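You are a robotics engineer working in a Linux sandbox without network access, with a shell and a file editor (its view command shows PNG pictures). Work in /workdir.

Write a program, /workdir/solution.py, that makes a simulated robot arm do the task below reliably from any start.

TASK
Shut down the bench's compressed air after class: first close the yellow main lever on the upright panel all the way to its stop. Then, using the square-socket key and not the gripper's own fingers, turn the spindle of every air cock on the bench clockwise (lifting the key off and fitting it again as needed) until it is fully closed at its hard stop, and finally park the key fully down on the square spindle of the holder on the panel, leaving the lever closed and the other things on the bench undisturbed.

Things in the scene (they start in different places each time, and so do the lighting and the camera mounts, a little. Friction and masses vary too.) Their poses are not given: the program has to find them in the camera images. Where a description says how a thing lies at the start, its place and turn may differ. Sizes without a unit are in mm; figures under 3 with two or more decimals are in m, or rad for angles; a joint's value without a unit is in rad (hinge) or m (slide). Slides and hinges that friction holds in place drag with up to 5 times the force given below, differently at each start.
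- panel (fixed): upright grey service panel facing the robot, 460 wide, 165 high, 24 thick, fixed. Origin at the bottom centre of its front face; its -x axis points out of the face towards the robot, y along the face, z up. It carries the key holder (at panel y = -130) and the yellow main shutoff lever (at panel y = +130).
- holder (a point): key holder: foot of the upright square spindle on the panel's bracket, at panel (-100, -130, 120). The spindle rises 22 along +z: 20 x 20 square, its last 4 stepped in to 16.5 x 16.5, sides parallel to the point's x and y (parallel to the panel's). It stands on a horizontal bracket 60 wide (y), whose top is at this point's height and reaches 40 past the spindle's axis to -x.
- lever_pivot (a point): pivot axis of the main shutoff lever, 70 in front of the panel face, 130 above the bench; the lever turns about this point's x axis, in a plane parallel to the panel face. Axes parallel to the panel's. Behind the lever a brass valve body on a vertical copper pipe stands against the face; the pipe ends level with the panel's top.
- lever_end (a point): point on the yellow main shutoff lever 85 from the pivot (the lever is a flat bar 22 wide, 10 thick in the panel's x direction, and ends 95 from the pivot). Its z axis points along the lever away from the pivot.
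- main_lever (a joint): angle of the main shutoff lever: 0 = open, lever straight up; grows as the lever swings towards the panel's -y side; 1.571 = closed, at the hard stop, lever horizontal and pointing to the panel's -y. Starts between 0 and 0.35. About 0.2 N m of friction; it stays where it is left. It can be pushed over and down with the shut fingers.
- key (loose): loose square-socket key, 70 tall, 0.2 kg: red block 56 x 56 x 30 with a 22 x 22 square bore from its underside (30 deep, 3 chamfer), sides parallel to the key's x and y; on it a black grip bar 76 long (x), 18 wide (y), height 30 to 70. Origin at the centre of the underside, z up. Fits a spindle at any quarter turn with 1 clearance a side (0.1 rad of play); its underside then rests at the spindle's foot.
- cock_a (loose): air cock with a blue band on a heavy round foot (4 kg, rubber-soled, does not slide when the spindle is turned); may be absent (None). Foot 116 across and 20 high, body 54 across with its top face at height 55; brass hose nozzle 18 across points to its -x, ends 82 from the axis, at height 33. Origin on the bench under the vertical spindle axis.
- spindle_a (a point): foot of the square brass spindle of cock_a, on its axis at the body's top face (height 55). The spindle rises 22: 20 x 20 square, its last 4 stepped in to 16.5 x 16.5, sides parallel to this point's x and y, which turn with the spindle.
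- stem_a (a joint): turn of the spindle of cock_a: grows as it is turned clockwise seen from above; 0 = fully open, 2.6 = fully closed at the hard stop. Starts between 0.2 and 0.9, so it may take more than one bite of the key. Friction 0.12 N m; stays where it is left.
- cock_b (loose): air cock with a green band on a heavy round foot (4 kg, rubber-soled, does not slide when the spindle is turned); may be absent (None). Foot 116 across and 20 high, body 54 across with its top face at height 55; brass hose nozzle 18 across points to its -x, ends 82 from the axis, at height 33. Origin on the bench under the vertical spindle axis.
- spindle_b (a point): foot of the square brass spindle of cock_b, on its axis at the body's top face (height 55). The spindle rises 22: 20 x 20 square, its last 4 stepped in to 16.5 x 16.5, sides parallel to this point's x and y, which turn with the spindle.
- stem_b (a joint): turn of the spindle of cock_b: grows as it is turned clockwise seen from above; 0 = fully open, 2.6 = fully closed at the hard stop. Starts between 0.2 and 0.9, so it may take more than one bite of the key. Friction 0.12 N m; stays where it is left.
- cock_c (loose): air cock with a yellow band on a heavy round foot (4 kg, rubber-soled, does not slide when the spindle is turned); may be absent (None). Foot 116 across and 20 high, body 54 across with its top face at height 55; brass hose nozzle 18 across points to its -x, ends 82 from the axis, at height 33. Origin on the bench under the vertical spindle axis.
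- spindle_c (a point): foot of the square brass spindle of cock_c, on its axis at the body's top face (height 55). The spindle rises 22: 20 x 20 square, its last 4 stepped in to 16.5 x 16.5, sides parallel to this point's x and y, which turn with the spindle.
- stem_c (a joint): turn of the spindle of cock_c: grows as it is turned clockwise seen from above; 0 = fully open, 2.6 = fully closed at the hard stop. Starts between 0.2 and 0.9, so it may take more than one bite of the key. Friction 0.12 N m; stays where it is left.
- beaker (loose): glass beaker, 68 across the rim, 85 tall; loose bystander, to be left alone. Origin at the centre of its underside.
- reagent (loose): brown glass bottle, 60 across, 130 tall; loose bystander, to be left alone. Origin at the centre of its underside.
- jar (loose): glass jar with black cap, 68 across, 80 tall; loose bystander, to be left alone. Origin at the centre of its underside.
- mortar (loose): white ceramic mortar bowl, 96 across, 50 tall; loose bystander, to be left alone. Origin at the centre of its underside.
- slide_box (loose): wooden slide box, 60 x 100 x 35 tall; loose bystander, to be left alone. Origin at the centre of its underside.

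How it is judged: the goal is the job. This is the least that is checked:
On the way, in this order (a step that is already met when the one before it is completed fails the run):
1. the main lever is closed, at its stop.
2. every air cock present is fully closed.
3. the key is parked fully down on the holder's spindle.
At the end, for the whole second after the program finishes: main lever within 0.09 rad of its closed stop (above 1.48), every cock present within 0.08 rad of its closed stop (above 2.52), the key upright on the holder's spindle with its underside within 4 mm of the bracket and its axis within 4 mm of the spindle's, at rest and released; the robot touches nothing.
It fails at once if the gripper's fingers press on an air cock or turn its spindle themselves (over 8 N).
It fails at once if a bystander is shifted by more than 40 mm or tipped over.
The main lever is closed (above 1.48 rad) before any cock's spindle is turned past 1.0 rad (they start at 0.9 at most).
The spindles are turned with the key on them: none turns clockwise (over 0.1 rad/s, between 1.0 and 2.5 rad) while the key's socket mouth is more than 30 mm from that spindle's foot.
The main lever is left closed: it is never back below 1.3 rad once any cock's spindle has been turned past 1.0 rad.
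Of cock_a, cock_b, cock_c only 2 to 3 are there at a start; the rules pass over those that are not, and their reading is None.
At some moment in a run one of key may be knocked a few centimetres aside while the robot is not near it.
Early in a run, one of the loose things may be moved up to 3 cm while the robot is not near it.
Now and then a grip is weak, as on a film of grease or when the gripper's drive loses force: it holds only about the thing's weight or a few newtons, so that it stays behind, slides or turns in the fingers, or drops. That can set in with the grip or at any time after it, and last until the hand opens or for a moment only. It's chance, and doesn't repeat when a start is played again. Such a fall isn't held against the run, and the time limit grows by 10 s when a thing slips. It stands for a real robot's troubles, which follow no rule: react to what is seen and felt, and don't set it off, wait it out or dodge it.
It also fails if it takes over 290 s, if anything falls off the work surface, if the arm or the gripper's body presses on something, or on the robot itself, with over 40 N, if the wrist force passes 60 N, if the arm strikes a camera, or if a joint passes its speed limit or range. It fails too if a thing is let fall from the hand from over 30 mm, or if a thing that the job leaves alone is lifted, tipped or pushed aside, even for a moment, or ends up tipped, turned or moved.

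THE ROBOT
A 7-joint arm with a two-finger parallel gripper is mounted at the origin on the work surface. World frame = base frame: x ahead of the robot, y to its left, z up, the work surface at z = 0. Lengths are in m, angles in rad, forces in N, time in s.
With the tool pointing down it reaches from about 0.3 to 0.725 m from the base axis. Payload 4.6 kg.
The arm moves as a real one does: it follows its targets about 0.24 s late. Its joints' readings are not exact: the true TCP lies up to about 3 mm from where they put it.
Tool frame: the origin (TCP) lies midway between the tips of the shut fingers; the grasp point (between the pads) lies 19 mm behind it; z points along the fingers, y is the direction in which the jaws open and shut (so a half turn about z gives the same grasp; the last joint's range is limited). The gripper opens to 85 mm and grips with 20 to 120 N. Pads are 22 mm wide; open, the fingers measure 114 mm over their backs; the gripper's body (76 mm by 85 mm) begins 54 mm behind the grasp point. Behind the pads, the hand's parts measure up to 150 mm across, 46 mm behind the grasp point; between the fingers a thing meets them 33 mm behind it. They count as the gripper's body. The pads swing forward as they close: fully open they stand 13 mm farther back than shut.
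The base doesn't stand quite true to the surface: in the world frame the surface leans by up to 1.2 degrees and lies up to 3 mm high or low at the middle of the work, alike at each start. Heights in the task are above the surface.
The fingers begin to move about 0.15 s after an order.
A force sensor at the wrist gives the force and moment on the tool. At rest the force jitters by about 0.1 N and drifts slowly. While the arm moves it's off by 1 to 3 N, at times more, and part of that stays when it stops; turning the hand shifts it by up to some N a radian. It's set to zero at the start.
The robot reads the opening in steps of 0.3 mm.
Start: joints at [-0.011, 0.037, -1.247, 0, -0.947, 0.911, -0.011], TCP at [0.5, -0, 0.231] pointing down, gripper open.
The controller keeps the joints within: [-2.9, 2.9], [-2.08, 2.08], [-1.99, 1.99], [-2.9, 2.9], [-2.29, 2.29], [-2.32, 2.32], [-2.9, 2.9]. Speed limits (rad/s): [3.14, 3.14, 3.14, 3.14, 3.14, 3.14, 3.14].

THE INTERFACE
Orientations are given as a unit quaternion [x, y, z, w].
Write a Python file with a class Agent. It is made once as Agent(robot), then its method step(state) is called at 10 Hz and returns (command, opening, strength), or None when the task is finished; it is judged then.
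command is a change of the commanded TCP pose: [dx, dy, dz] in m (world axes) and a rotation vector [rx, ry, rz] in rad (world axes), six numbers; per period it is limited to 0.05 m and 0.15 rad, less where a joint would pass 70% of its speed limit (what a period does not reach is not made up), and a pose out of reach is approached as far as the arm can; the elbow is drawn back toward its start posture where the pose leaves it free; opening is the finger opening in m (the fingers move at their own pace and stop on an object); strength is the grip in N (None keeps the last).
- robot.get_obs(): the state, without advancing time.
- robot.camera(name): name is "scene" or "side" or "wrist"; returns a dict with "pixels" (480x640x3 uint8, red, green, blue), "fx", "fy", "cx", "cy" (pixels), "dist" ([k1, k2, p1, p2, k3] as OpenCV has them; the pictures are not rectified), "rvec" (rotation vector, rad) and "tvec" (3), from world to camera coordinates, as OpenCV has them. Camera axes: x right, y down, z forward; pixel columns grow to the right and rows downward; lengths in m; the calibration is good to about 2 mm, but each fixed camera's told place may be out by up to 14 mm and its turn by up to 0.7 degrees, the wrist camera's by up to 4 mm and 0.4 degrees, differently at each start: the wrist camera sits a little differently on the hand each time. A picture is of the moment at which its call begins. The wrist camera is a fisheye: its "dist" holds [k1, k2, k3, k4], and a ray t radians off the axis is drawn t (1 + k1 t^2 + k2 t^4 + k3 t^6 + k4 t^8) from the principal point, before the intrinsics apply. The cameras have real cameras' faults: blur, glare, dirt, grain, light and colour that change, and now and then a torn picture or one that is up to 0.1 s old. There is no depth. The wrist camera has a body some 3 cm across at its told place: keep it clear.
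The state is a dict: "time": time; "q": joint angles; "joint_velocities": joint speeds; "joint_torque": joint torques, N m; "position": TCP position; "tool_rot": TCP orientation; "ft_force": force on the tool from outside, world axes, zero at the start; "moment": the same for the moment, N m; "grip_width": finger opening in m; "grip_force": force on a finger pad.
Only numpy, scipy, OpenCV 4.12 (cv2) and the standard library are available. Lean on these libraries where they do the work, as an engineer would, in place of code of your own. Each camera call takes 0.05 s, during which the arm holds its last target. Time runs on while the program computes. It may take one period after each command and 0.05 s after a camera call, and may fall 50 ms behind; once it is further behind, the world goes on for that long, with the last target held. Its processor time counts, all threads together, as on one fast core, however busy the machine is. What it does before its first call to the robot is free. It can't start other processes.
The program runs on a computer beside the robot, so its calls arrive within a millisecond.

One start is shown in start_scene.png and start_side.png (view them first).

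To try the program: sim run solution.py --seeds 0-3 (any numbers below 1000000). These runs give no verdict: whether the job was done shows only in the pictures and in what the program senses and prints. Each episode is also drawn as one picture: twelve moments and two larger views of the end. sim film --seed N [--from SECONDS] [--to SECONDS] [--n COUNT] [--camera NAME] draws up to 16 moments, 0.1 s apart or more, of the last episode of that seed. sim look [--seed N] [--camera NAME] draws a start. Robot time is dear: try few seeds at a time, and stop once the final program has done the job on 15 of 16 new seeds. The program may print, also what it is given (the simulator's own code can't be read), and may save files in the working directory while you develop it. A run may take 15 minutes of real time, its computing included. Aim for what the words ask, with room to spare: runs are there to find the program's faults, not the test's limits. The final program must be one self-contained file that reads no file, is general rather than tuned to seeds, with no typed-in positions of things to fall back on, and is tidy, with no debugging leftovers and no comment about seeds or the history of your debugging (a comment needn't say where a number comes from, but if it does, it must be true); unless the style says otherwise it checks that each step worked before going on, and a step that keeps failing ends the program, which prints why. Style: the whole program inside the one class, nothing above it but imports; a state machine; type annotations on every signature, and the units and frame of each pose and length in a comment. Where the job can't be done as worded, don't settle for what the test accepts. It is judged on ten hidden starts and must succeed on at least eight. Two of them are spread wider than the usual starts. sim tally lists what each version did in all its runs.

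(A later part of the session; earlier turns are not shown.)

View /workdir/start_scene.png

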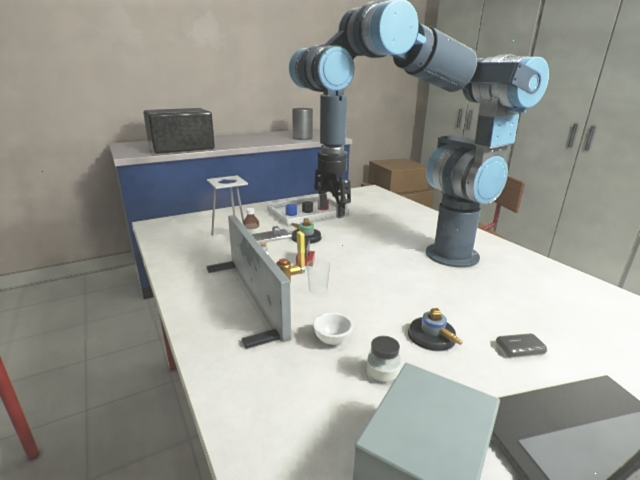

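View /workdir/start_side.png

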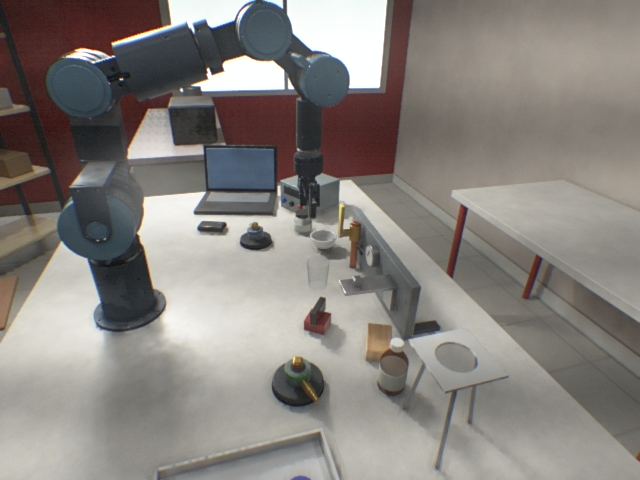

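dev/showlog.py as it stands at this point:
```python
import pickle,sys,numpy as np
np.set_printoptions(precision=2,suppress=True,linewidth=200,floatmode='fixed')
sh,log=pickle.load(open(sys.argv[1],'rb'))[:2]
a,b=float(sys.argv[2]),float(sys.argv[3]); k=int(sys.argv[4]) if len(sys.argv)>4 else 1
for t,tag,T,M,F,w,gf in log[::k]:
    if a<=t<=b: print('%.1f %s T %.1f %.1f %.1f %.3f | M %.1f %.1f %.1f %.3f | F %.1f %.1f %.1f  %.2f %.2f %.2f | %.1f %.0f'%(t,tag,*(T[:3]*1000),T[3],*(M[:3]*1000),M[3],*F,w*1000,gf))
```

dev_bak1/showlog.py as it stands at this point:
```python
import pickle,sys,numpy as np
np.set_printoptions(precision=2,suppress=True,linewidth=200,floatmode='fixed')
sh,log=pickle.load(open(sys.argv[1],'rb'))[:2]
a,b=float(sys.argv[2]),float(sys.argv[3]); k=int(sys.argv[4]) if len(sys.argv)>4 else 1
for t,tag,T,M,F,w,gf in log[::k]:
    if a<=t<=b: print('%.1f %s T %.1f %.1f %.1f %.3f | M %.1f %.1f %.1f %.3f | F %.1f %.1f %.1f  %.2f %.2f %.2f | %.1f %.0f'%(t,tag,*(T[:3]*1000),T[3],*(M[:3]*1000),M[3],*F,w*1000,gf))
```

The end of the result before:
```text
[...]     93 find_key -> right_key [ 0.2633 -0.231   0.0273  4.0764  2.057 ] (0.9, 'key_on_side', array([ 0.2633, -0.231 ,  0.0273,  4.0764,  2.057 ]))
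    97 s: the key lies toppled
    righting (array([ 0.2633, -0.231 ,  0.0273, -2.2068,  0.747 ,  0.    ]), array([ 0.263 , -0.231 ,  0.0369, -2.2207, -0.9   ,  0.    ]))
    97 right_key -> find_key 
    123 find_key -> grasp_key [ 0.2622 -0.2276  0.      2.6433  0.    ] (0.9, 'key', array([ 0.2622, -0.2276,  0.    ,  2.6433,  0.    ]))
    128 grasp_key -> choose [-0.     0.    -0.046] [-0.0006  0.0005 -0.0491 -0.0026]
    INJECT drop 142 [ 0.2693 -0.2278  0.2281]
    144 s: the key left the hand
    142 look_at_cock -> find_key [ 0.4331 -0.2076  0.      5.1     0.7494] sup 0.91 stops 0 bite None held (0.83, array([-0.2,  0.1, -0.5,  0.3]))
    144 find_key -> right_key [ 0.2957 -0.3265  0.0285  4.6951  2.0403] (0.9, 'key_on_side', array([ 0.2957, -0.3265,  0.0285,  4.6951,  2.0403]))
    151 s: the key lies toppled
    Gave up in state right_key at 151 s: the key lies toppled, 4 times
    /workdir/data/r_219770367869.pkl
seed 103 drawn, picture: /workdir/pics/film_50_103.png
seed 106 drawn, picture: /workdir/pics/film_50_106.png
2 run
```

```bash
cd /workdir && python3 dev/showlog.py data/r_219770367869.pkl 57 67 3; python3 dev/showlog.py data/r_219770367873.pkl 133 141 3;  python3 dev/showlog.py data/r_219770367873.pkl 44 62 1 | tail -22
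```

```bash
cd /workdir && sim film --seed 106 --from 57 --to 66 --n 8 --camera side; sim film --seed 103 --from 60.8 --to 62.3 --n 16 --camera side
```

```text
57.2 right_key T 294.8 -14.0 225.0 0.233 | M 295.1 -14.3 225.3 0.237 | F -0.4 0.2 0.0  0.03 0.03 -0.03 | 85.1 0
57.5 right_key T 294.8 -14.0 219.8 0.233 | M 294.8 -14.0 225.1 0.233 | F -0.1 0.1 0.1  0.02 -0.01 -0.01 | 85.1 0
57.8 right_key T 294.8 -14.0 194.6 0.233 | M 294.4 -14.0 219.3 0.233 | F -0.3 0.3 1.0  0.02 0.01 -0.03 | 85.1 0
58.1 right_key T 294.8 -14.0 156.5 0.233 | M 294.8 -13.9 196.2 0.233 | F -0.2 0.6 -0.0  -0.00 0.00 -0.02 | 85.1 0
58.4 right_key T 294.8 -14.0 118.5 0.233 | M 295.0 -14.0 160.1 0.233 | F -0.4 0.2 1.1  -0.01 0.02 -0.01 | 85.1 0
58.7 right_key T 294.8 -14.0 93.3 0.233 | M 296.1 -14.2 123.0 0.232 | F -0.3 -0.4 0.1  -0.01 0.02 -0.01 | 85.1 0
59.0 right_key T 294.8 -14.0 88.1 0.233 | M 295.6 -14.2 96.8 0.232 | F -0.1 -0.1 0.5  0.01 0.00 -0.01 | 85.1 0
59.3 right_key T 294.8 -14.0 88.1 0.233 | M 295.1 -14.3 89.0 0.233 | F -0.3 0.1 0.4  -0.00 0.01 -0.01 | 85.1 0
59.6 right_key T 294.8 -14.0 87.3 0.233 | M 295.0 -14.1 88.2 0.233 | F -0.2 0.0 0.3  0.00 -0.01 0.00 | 85.1 0
59.9 right_key T 294.8 -14.0 76.8 0.233 | M 295.0 -14.0 86.9 0.233 | F -0.4 -0.1 0.6  -0.01 0.02 -0.02 | 85.1 0
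60.2 right_key T 294.8 -14.0 58.1 0.233 | M 294.9 -14.0 77.3 0.233 | F 0.1 0.3 0.7  -0.01 0.02 0.00 | 85.1 0
60.5 right_key T 294.7 -14.1 39.4 0.233 | M 294.8 -14.0 59.7 0.233 | F -0.2 -0.1 0.3  0.01 0.02 -0.01 | 85.1 0
60.8 right_key T 294.7 -14.1 28.8 0.233 | M 294.6 -14.0 41.4 0.233 | F 0.0 -0.1 0.1  -0.00 0.00 -0.00 | 85.1 0
61.1 right_key T 294.7 -14.1 28.1 0.233 | M 294.8 -14.0 30.5 0.233 | F 0.1 0.4 1.3  -0.03 -0.06 0.01 | 85.1 1
61.4 right_key T 294.7 -14.1 28.1 0.233 | M 294.7 -14.0 28.3 0.233 | F -0.2 -0.1 0.5  -0.01 -0.06 -0.00 | 85.1 0
61.7 right_key T 294.7 -14.1 28.1 0.233 | M 294.7 -14.0 28.1 0.233 | F -0.3 -0.1 0.6  -0.01 -0.06 0.02 | 85.1 0
62.0 right_key T 294.7 -14.1 28.1 0.233 | M 294.7 -14.1 28.1 0.233 | F -0.3 -1.4 1.2  -0.21 -0.02 -0.01 | 51.2 0
62.3 right_key T 294.7 -14.1 28.1 0.233 | M 294.6 -14.0 28.1 0.233 | F -0.7 0.6 3.7  0.16 0.12 -0.00 | 8.2 117
62.6 right_key T 294.7 -14.1 32.1 0.233 | M 294.4 -13.9 27.9 0.233 | F -0.4 -0.1 0.4  0.00 0.02 -0.01 | 0.0 0
62.9 right_key T 294.7 -14.1 52.1 0.233 | M 294.2 -13.9 31.8 0.233 | F 0.1 0.2 -0.2  -0.00 0.02 -0.01 | 0.0 0
63.2 right_key T 294.7 -14.1 85.6 0.233 | M 294.8 -14.1 50.8 0.232 | F -0.3 -0.0 0.4  0.02 -0.00 -0.00 | 0.0 0
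63.5 right_key T 294.7 -14.1 126.5 0.233 | M 295.0 -14.0 82.9 0.233 | F -0.6 -0.2 -0.3  0.01 -0.00 -0.00 | 0.0 0
63.8 right_key T 294.7 -14.1 167.4 0.233 | M 295.0 -14.0 122.7 0.233 | F -1.2 -0.2 0.6  -0.00 0.02 0.01 | 0.0 0
64.1 right_key T 294.7 -14.1 201.0 0.233 | M 294.3 -13.9 163.2 0.233 | F -0.0 0.3 -0.0  0.01 0.02 -0.01 | 0.0 0
64.4 right_key T 294.7 -14.1 221.0 0.233 | M 294.1 -13.9 197.1 0.233 | F -0.5 0.5 0.3  -0.01 0.01 -0.00 | 0.0 0
64.7 right_key T 294.7 -14.1 225.0 0.233 | M 294.6 -14.0 218.2 0.233 | F -0.1 -0.6 0.2  -0.00 -0.01 -0.00 | 0.0 0
65.0 right_key T 294.7 -14.1 225.0 0.233 | M 295.1 -14.1 224.9 0.233 | F -0.5 -0.2 0.5  0.01 -0.00 -0.00 | 20.9 0
65.3 right_key T 294.7 -14.1 225.0 0.233 | M 294.8 -14.0 225.1 0.233 | F -0.6 -0.3 0.6  -0.01 0.02 -0.00 | 65.2 0
65.6 right_key T 294.7 -14.1 225.0 0.233 | M 294.7 -14.1 225.0 0.233 | F -0.5 -0.3 0.7  -0.01 0.02 0.02 | 85.1 0
65.9 right_key T 294.7 -14.1 232.5 0.233 | M 294.7 -14.1 225.3 0.233 | F -0.5 -0.1 0.2  -0.01 0.01 0.01 | 85.1 0
66.2 right_key T 294.7 -14.0 251.4 0.233 | M 294.4 -14.0 231.9 0.233 | F -0.3 -0.0 -0.3  -0.01 0.01 -0.00 | 85.1 0
66.5 right_key T 294.8 -14.0 272.0 0.233 | M 294.8 -14.0 249.9 0.233 | F -0.7 0.8 0.1  0.00 -0.00 -0.00 | 85.1 0
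66.8 right_key T 294.8 -14.0 284.1 0.233 | M 294.9 -14.0 269.8 0.233 | F -0.2 0.0 0.0  0.02 -0.00 0.00 | 85.1 0
133.2 grasp_key T 348.9 -14.7 71.6 0.114 | M 349.0 -14.7 75.9 0.114 | F 0.2 0.5 -0.2  0.03 -0.02 0.02 | 33.9 0
133.6 grasp_key T 348.9 -14.7 61.0 0.114 | M 349.6 -14.7 71.8 0.114 | F -0.0 0.2 0.2  -0.00 -0.00 -0.00 | 33.9 0
133.8 grasp_key T 348.9 -14.7 50.4 0.114 | M 349.1 -14.7 61.9 0.114 | F 0.0 0.1 -0.3  0.01 -0.01 -0.01 | 33.9 0
134.2 grasp_key T 348.9 -14.7 46.0 0.114 | M 348.9 -14.7 51.6 0.114 | F 0.1 -0.2 -1.0  0.02 0.00 0.00 | 33.9 0
134.4 grasp_key T 348.9 -14.7 46.0 0.114 | M 348.9 -14.7 46.7 0.114 | F 0.2 -0.2 -0.8  0.02 0.01 -0.00 | 33.9 0
134.8 grasp_key T 348.9 -14.7 46.0 0.114 | M 349.0 -14.7 46.1 0.114 | F -0.1 -0.3 -0.8  0.01 0.02 -0.00 | 33.9 0
135.1 grasp_key T 348.9 -14.7 46.0 0.114 | M 348.9 -14.7 46.0 0.114 | F -0.1 -0.3 -0.9  0.01 0.01 0.00 | 28.0 0
135.3 grasp_key T 348.9 -14.7 46.0 0.114 | M 349.2 -14.6 46.3 0.114 | F -0.4 -0.0 6.6  -0.00 0.09 0.01 | 15.6 118
135.7 grasp_key T 348.9 -14.7 46.0 0.114 | M 348.8 -14.6 46.0 0.114 | F 0.5 -0.2 -0.3  0.02 -0.06 -0.01 | 17.9 6
136.1 grasp_key T 348.9 -14.7 50.0 0.114 | M 348.8 -14.6 46.0 0.114 | F 0.3 -0.2 -0.3  0.00 -0.05 -0.02 | 17.9 6
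136.4 grasp_key T 348.9 -14.7 56.0 0.113 | M 348.4 -14.6 49.0 0.114 | F 0.0 0.5 -0.9  0.11 0.03 -0.00 | 17.9 5
136.7 grasp_key T 348.9 -14.7 62.0 0.113 | M 348.9 -14.7 55.3 0.113 | F -0.2 0.5 -1.1  0.08 0.01 0.00 | 17.9 6
137.0 grasp_key T 348.9 -14.7 68.0 0.113 | M 348.9 -14.7 61.4 0.113 | F 0.2 0.5 -1.2  0.10 0.01 -0.01 | 17.9 6
137.3 grasp_key T 348.9 -14.7 71.0 0.113 | M 349.0 -14.7 67.4 0.113 | F 0.4 -0.1 -1.1  -0.02 -0.01 0.02 | 17.6 6
137.6 grasp_key T 348.9 -14.7 71.0 0.113 | M 348.9 -14.6 70.6 0.113 | F -0.3 0.0 -0.5  0.02 -0.00 -0.01 | 0.0 0
137.9 grasp_key T 348.9 -14.7 71.0 0.114 | M 348.9 -14.6 71.0 0.113 | F -0.0 0.3 -0.3  0.03 0.01 0.01 | 0.0 0
138.2 grasp_key T 348.9 -14.7 71.0 0.114 | M 348.9 -14.6 71.0 0.114 | F -0.0 0.3 -0.4  0.01 0.00 0.00 | 0.0 0
138.5 grasp_key T 348.9 -14.7 71.0 0.114 | M 348.9 -14.6 71.0 0.114 | F 0.1 0.2 -0.4  0.02 0.01 0.00 | 0.0 0
138.8 grasp_key T 348.9 -14.7 85.7 0.114 | M 348.9 -14.6 71.5 0.114 | F 0.1 -0.0 -0.6  0.02 0.03 -0.01 | 0.0 0
139.1 grasp_key T 348.9 -14.7 124.2 0.114 | M 349.0 -14.6 85.4 0.114 | F 0.0 0.8 -0.5  0.06 -0.01 0.01 | 0.0 0
139.4 grasp_key T 348.9 -14.7 171.8 0.114 | M 349.3 -14.6 121.2 0.114 | F 0.3 0.7 -1.3  0.04 -0.01 0.01 | 0.0 0
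139.7 grasp_key T 348.9 -14.7 210.3 0.114 | M 349.4 -14.5 167.1 0.115 | F 0.1 -0.8 -1.1  0.03 -0.01 -0.00 | 0.0 0
140.0 grasp_key T 348.9 -14.7 225.0 0.114 | M 349.3 -14.6 205.9 0.115 | F 0.1 -0.3 -0.9  0.01 0.01 -0.00 | 0.0 0
140.3 grasp_key T 348.9 -14.7 225.0 0.114 | M 348.4 -14.6 222.5 0.114 | F -0.0 0.2 -0.2  0.03 0.01 -0.01 | 0.0 0
140.6 grasp_key T 348.9 -14.7 225.0 0.114 | M 348.8 -14.6 224.7 0.114 | F -0.3 0.4 -0.9  0.03 0.01 -0.02 | 0.0 0
59.7 grasp_key T 331.2 -287.8 225.0 0.281 | M 331.5 -287.9 214.4 0.281 | F -0.3 0.4 -2.3  0.05 0.01 0.01 | 15.6 117
59.8 grasp_key T 331.2 -287.8 225.0 0.281 | M 331.4 -287.8 219.8 0.281 | F 0.6 0.3 -2.3  0.03 -0.01 0.01 | 15.6 117
59.9 grasp_key T 331.2 -287.8 225.0 0.281 | M 331.4 -287.7 222.7 0.281 | F 0.1 0.3 -2.6  0.02 -0.01 0.01 | 15.6 117
60.0 grasp_key T 331.2 -287.8 225.0 0.281 | M 331.3 -287.7 224.0 0.281 | F 0.4 -0.2 -2.8  0.04 -0.01 0.01 | 15.6 117
60.1 grasp_key T 331.2 -287.8 225.0 0.281 | M 331.3 -287.6 224.5 0.281 | F 0.3 -0.2 -2.7  0.02 -0.02 0.01 | 15.6 117
60.2 grasp_key T 331.2 -287.8 225.0 0.281 | M 331.2 -287.7 224.7 0.281 | F 0.5 -0.1 -2.9  0.02 -0.00 -0.01 | 15.6 117
60.3 grasp_key T 331.2 -287.8 225.0 0.281 | M 331.2 -287.8 224.9 0.281 | F 0.4 -0.1 -2.7  0.01 -0.01 0.02 | 15.6 117
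60.4 choose T 331.2 -287.8 225.0 0.281 | M 331.2 -287.7 224.9 0.281 | F 0.6 -0.1 -2.8  0.02 -0.01 0.00 | 15.6 117
60.6 look_at_cock T 333.5 -287.1 225.0 0.296 | M 331.1 -287.7 225.0 0.281 | F 0.4 -0.1 -2.8  0.02 -0.01 0.03 | 15.6 117
60.7 look_at_cock T 340.1 -284.9 225.0 0.338 | M 331.1 -287.7 225.0 0.281 | F 0.3 -0.1 -3.0  0.02 0.00 -0.00 | 15.6 117
60.8 look_at_cock T 350.3 -281.6 225.0 0.404 | M 331.7 -287.4 225.0 0.285 | F -0.1 0.0 -2.8  0.01 0.01 0.02 | 15.6 117
60.9 look_at_cock T 362.8 -277.5 225.0 0.484 | M 334.4 -286.4 224.9 0.303 | F -0.4 -0.0 -2.3  0.02 0.05 -0.01 | 15.6 117
61.0 look_at_cock T 376.1 -273.1 225.0 0.569 | M 340.5 -284.7 225.0 0.341 | F -0.9 0.3 -3.1  0.03 0.03 0.01 | 15.6 117
61.1 look_at_cock T 388.6 -269.0 225.0 0.649 | M 349.3 -281.9 225.0 0.398 | F 0.1 0.0 -3.1  0.03 0.02 0.02 | 15.6 117
61.2 look_at_cock T 398.8 -265.7 225.0 0.715 | M 360.4 -278.4 225.0 0.469 | F -0.5 0.2 -2.4  0.02 0.01 0.02 | 15.6 117
61.3 look_at_cock T 405.5 -263.5 225.0 0.758 | M 372.5 -274.6 225.0 0.546 | F 1.6 0.2 -0.1  0.02 0.01 0.02 | 21.2 0
61.4 look_at_cock T 407.8 -262.8 225.0 0.772 | M 384.2 -270.8 225.2 0.620 | F 0.2 0.5 -0.2  0.01 -0.03 0.02 | 21.8 0
61.5 look_at_cock T 407.8 -262.8 225.0 0.772 | M 394.1 -267.5 225.1 0.684 | F -0.4 0.7 -1.1  0.04 0.01 0.02 | 21.8 0
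61.6 look_at_cock T 407.8 -262.8 225.0 0.772 | M 401.1 -265.1 225.0 0.728 | F -0.0 0.2 -0.9  0.04 -0.00 0.02 | 21.8 0
61.7 look_at_cock T 407.8 -262.8 225.0 0.772 | M 404.9 -263.8 225.0 0.752 | F 0.3 0.9 -0.7  0.04 -0.01 0.03 | 21.8 0
61.8 look_at_cock T 407.8 -262.8 225.0 0.772 | M 406.5 -263.2 225.0 0.764 | F -0.0 1.1 -0.5  0.04 0.00 0.02 | 16.0 0
61.9 look_at_cock T 407.8 -262.8 225.0 0.772 | M 407.2 -263.0 225.0 0.769 | F -0.3 0.6 -0.2  0.05 -0.01 0.02 | 1.3 0
```

```text
picture: /workdir/pics/part_0_106.png
picture: /workdir/pics/part_1_103.png
```

View /workdir/pics/part_0_106.png

```bash
cd /workdir && cat > dev/weak.py <<'E'
import pickle,glob,numpy as np,os,sys
for f in sorted(glob.glob('data/r_*.pkl'),key=os.path.getmtime)[-int(sys.argv[1]):]:
    log=pickle.load(open(f,'rb'))[1]; out=[]; run=[]
    for l in log:
        if 0.012<l[5]<0.022 and l[6]<85: run.append(l)
        else:
            if len(run)>2: out.append('%.0f-%.0f %s z%.0f F%.0f'%(run[0][0],run[-1][0],run[0][1],run[0][3][2]*1e3,np.median([r[6] for r in run])))
            run=[]
    F=np.array([np.linalg.norm(l[4][:3]) for l in log]); i=F.argmax()
    print(f[-10:],out,'peak %.0f at %.1f %s'%(F[i],log[i][0],log[i][1]))
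E
python3 dev/weak.py 32; python3 dev/showlog.py data/r_219770367869.pkl 61.6 62.6 1;  python3 dev/showlog.py data/r_219770367869.pkl 77 80 1
```

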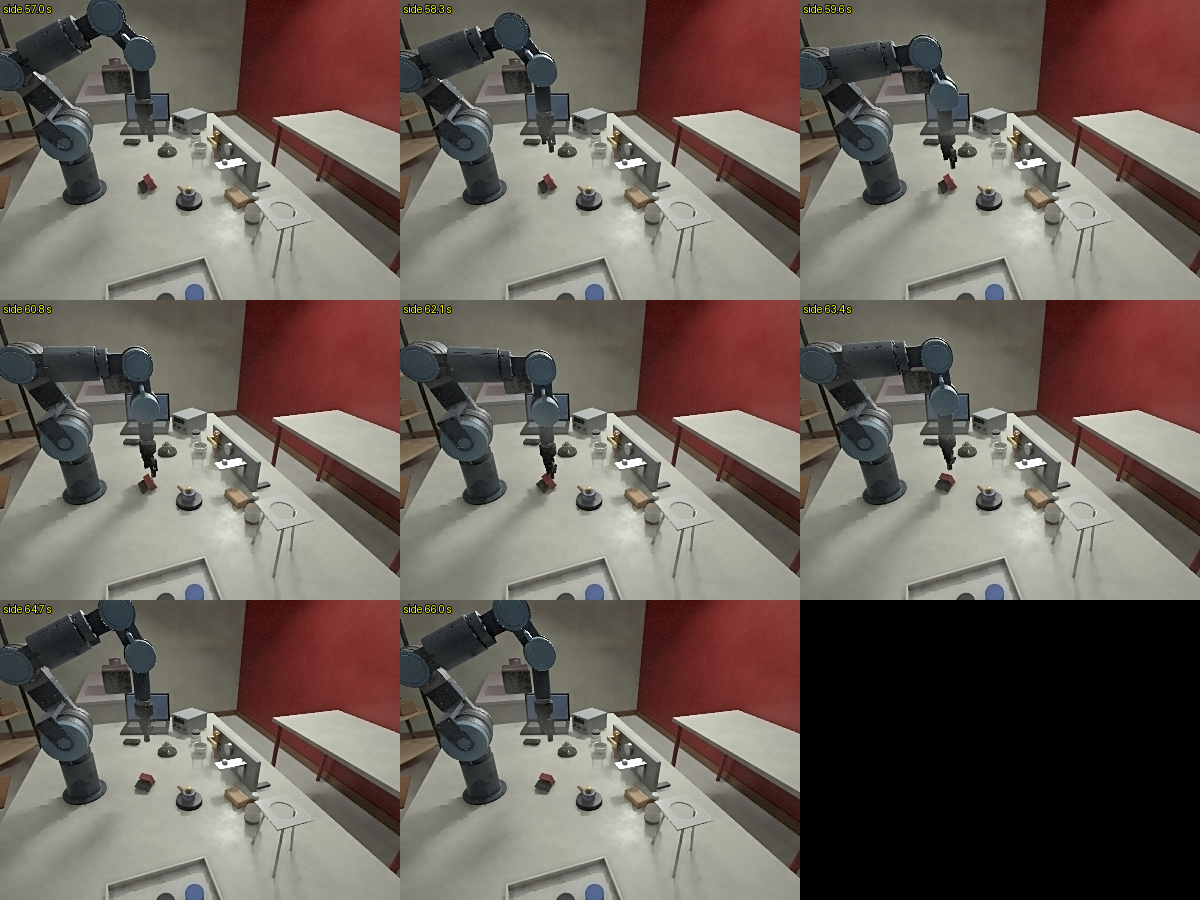

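```text
245155.pkl [] peak 22 at 26.4 close_lever
245154.pkl [] peak 31 at 32.0 close_lever
245156.pkl [] peak 20 at 31.7 close_lever
245159.pkl [] peak 31 at 59.5 set_down
125165.pkl [] peak 32 at 28.1 close_lever
125045.pkl ['127-128 grasp_key z54 F24'] peak 30 at 93.1 make_room
125044.pkl [] peak 32 at 63.9 make_room
090050.pkl [] peak 36 at 42.2 grasp_key
158335.pkl [] peak 26 at 27.5 close_lever
130322.pkl [] peak 23 at 26.9 close_lever
154328.pkl [] peak 31 at 27.3 close_lever
944759.pkl [] peak 25 at 83.4 make_room
747494.pkl [] peak 24 at 82.7 make_room
883975.pkl [] peak 42 at 112.7 grasp_key
763475.pkl ['43-60 grasp_key z54 F58'] peak 46 at 87.2 grasp_key
363256.pkl [] peak 24 at 27.2 close_lever
354927.pkl [] peak 35 at 27.1 close_lever
300029.pkl [] peak 33 at 27.6 close_lever
301366.pkl [] peak 32 at 80.8 make_room
032881.pkl [] peak 29 at 27.1 close_lever
776309.pkl [] peak 31 at 27.0 close_lever
361482.pkl ['69-91 grasp_key z47 F32'] peak 33 at 113.5 set_down
493537.pkl ['42-81 grasp_key z54 F34'] peak 44 at 92.4 grasp_key
080146.pkl ['46-46 look_at_cock z225 F0'] peak 31 at 27.0 close_lever
058239.pkl ['61-62 look_at_cock z225 F0'] peak 36 at 27.2 close_lever
155326.pkl ['76-77 look_at_cock z225 F0'] peak 31 at 27.1 close_lever
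987238.pkl ['84-85 look_at_cock z224 F0', '106-107 look_at_cock z225 F0'] peak 31 at 66.5 set_down
367869.pkl ['45-46 look_at_cock z225 F0', '136-143 grasp_key z46 F46'] peak 44 at 106.2 right_key
367873.pkl ['61-62 look_at_cock z225 F0', '135-137 grasp_key z46 F6', '151-153 grasp_key z46 F23', '171-172 look_at_cock z225 F0'] peak 36 at 27.4 close_lever
61.6 right_key T 294.7 -14.1 28.1 0.233 | M 294.7 -14.0 28.1 0.233 | F -0.2 0.0 0.6  -0.01 -0.05 0.01 | 85.1 0
61.7 right_key T 294.7 -14.1 28.1 0.233 | M 294.7 -14.0 28.1 0.233 | F -0.3 -0.1 0.6  -0.01 -0.06 0.02 | 85.1 0
61.8 right_key T 294.7 -14.1 28.1 0.233 | M 294.7 -14.0 28.1 0.233 | F -0.3 -0.1 0.4  -0.02 -0.04 -0.02 | 79.5 0
61.9 right_key T 294.7 -14.1 28.1 0.233 | M 294.7 -14.0 28.1 0.233 | F -0.3 -0.2 0.4  -0.03 -0.04 -0.01 | 65.9 0
62.0 right_key T 294.7 -14.1 28.1 0.233 | M 294.7 -14.1 28.1 0.233 | F -0.3 -1.4 1.2  -0.21 -0.02 -0.01 | 51.2 0
62.1 right_key T 294.7 -14.1 28.1 0.233 | M 294.6 -14.0 28.1 0.233 | F -0.7 -0.2 0.6  -0.08 0.01 -0.02 | 35.5 0
62.2 right_key T 294.7 -14.1 28.1 0.233 | M 294.6 -14.0 28.1 0.233 | F -0.7 -0.3 0.6  -0.08 0.01 0.01 | 19.6 0
62.3 right_key T 294.7 -14.1 28.1 0.233 | M 294.6 -14.0 28.1 0.233 | F -0.7 0.6 3.7  0.16 0.12 -0.00 | 8.2 117
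62.4 right_key T 294.7 -14.1 28.1 0.233 | M 294.6 -14.0 28.1 0.233 | F -0.3 -0.2 4.6  -0.02 0.04 -0.00 | 6.5 118
62.5 right_key T 294.7 -14.1 29.1 0.233 | M 294.4 -13.9 27.9 0.233 | F -0.3 -0.3 0.6  -0.02 -0.01 0.00 | 0.0 0
77.0 right_key T 282.3 -26.0 88.6 -2.317 | M 282.7 -26.0 111.7 -2.317 | F 0.6 -1.5 0.6  0.07 -0.10 -0.03 | 85.1 0
77.1 right_key T 282.3 -26.0 87.3 -2.317 | M 283.3 -25.9 102.9 -2.317 | F 0.4 -1.6 -0.4  0.06 -0.10 -0.03 | 85.1 0
77.2 right_key T 282.3 -26.0 87.3 -2.317 | M 282.9 -25.9 96.1 -2.317 | F 0.6 -1.7 0.0  0.05 -0.07 -0.03 | 85.1 0
77.3 right_key T 282.3 -26.0 87.3 -2.317 | M 282.6 -26.0 91.6 -2.317 | F 1.4 -1.3 -0.4  0.05 -0.10 -0.03 | 85.1 0
77.4 right_key T 282.3 -26.0 87.3 -2.317 | M 282.5 -26.0 89.2 -2.317 | F 0.5 -1.8 0.3  0.05 -0.08 -0.02 | 85.1 0
77.5 right_key T 282.3 -26.0 87.3 -2.317 | M 282.5 -26.0 88.2 -2.317 | F 0.8 -1.8 0.6  0.05 -0.10 -0.04 | 85.1 0
77.6 right_key T 282.3 -26.0 87.3 -2.317 | M 282.5 -26.0 87.7 -2.317 | F 0.9 -1.5 0.7  0.05 -0.09 -0.05 | 85.1 0
77.7 right_key T 282.3 -26.0 87.3 -2.317 | M 282.5 -26.0 87.5 -2.317 | F 0.8 -1.7 0.5  0.06 -0.10 -0.04 | 85.1 0
77.8 right_key T 282.2 -26.1 86.6 -2.317 | M 282.4 -26.0 87.4 -2.317 | F 0.8 -1.9 0.7  0.04 -0.09 -0.03 | 85.1 0
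77.9 right_key T 282.0 -26.3 84.4 -2.317 | M 282.4 -26.0 87.4 -2.317 | F 0.8 -1.8 0.6  0.05 -0.09 -0.05 | 85.1 0
78.0 right_key T 281.7 -26.7 80.8 -2.317 | M 282.4 -26.0 87.1 -2.317 | F 0.8 -1.9 0.3  0.06 -0.07 -0.03 | 85.1 0
78.1 right_key T 281.2 -27.2 76.1 -2.317 | M 282.3 -26.1 86.2 -2.317 | F 0.7 -1.7 0.5  0.05 -0.08 -0.04 | 85.1 0
78.2 right_key T 280.6 -27.9 70.5 -2.317 | M 282.1 -26.3 84.2 -2.317 | F 0.6 -1.9 0.5  0.03 -0.09 -0.01 | 85.1 0
78.3 right_key T 279.9 -28.6 64.2 -2.317 | M 281.8 -26.7 81.0 -2.317 | F 0.9 -1.7 0.4  0.06 -0.10 -0.04 | 85.1 0
78.4 right_key T 279.2 -29.3 57.6 -2.317 | M 281.4 -27.2 76.7 -2.317 | F 0.9 -1.7 0.4  0.08 -0.10 -0.04 | 85.1 0
78.5 right_key T 278.6 -30.1 51.0 -2.317 | M 280.8 -27.8 71.4 -2.317 | F 1.3 -0.9 -0.2  0.05 -0.08 -0.04 | 85.1 0
78.6 right_key T 277.9 -30.8 44.8 -2.317 | M 280.2 -28.4 65.5 -2.317 | F 0.6 -1.3 -0.2  0.07 -0.09 -0.02 | 85.1 0
78.7 right_key T 277.3 -31.4 39.2 -2.317 | M 279.5 -29.1 59.3 -2.317 | F 0.8 -1.6 -0.5  0.05 -0.08 -0.03 | 85.1 0
78.8 right_key T 276.8 -31.9 34.5 -2.317 | M 278.8 -29.8 52.9 -2.317 | F 1.3 -0.9 0.3  0.06 -0.08 -0.05 | 85.1 0
78.9 right_key T 276.5 -32.3 30.9 -2.317 | M 278.1 -30.5 46.7 -2.317 | F 1.3 -1.1 0.5  0.04 -0.10 -0.02 | 85.1 0
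79.0 right_key T 276.2 -32.6 28.7 -2.317 | M 277.4 -31.2 41.1 -2.317 | F 1.2 -1.9 -0.1  0.05 -0.10 -0.04 | 85.1 0
79.1 right_key T 276.2 -32.7 28.0 -2.317 | M 276.9 -31.7 36.4 -2.317 | F 0.4 -1.5 -0.1  0.05 -0.09 -0.03 | 85.1 0
79.2 right_key T 276.2 -32.7 28.0 -2.317 | M 276.6 -32.0 32.7 -2.317 | F 0.6 -1.4 0.4  0.06 -0.08 -0.02 | 85.1 0
79.3 right_key T 276.2 -32.7 28.0 -2.317 | M 276.3 -32.3 30.3 -2.317 | F 1.0 -1.5 0.5  0.06 -0.08 -0.02 | 85.1 0
79.4 right_key T 276.2 -32.7 28.0 -2.317 | M 276.3 -32.4 29.0 -2.317 | F 0.8 -1.4 0.4  0.08 -0.08 -0.02 | 85.1 0
79.5 right_key T 276.2 -32.7 28.0 -2.317 | M 276.3 -32.5 28.4 -2.317 | F 0.7 -1.4 0.3  0.06 -0.10 -0.04 | 85.1 0
79.6 right_key T 276.2 -32.7 28.0 -2.317 | M 276.3 -32.5 28.2 -2.317 | F 0.7 -1.3 0.6  0.07 -0.09 -0.03 | 85.1 0
79.7 right_key T 276.2 -32.7 28.0 -2.317 | M 276.3 -32.5 28.1 -2.317 | F 0.7 -1.1 0.5  0.05 -0.09 -0.01 | 85.1 0
79.8 right_key T 276.2 -32.7 28.0 -2.317 | M 276.2 -32.5 28.0 -2.317 | F 0.7 -1.1 0.5  0.07 -0.07 -0.04 | 85.1 0
79.9 right_key T 276.2 -32.7 28.0 -2.317 | M 276.2 -32.5 28.0 -2.317 | F 0.6 -1.2 0.7  0.06 -0.09 -0.03 | 85.1 0
```

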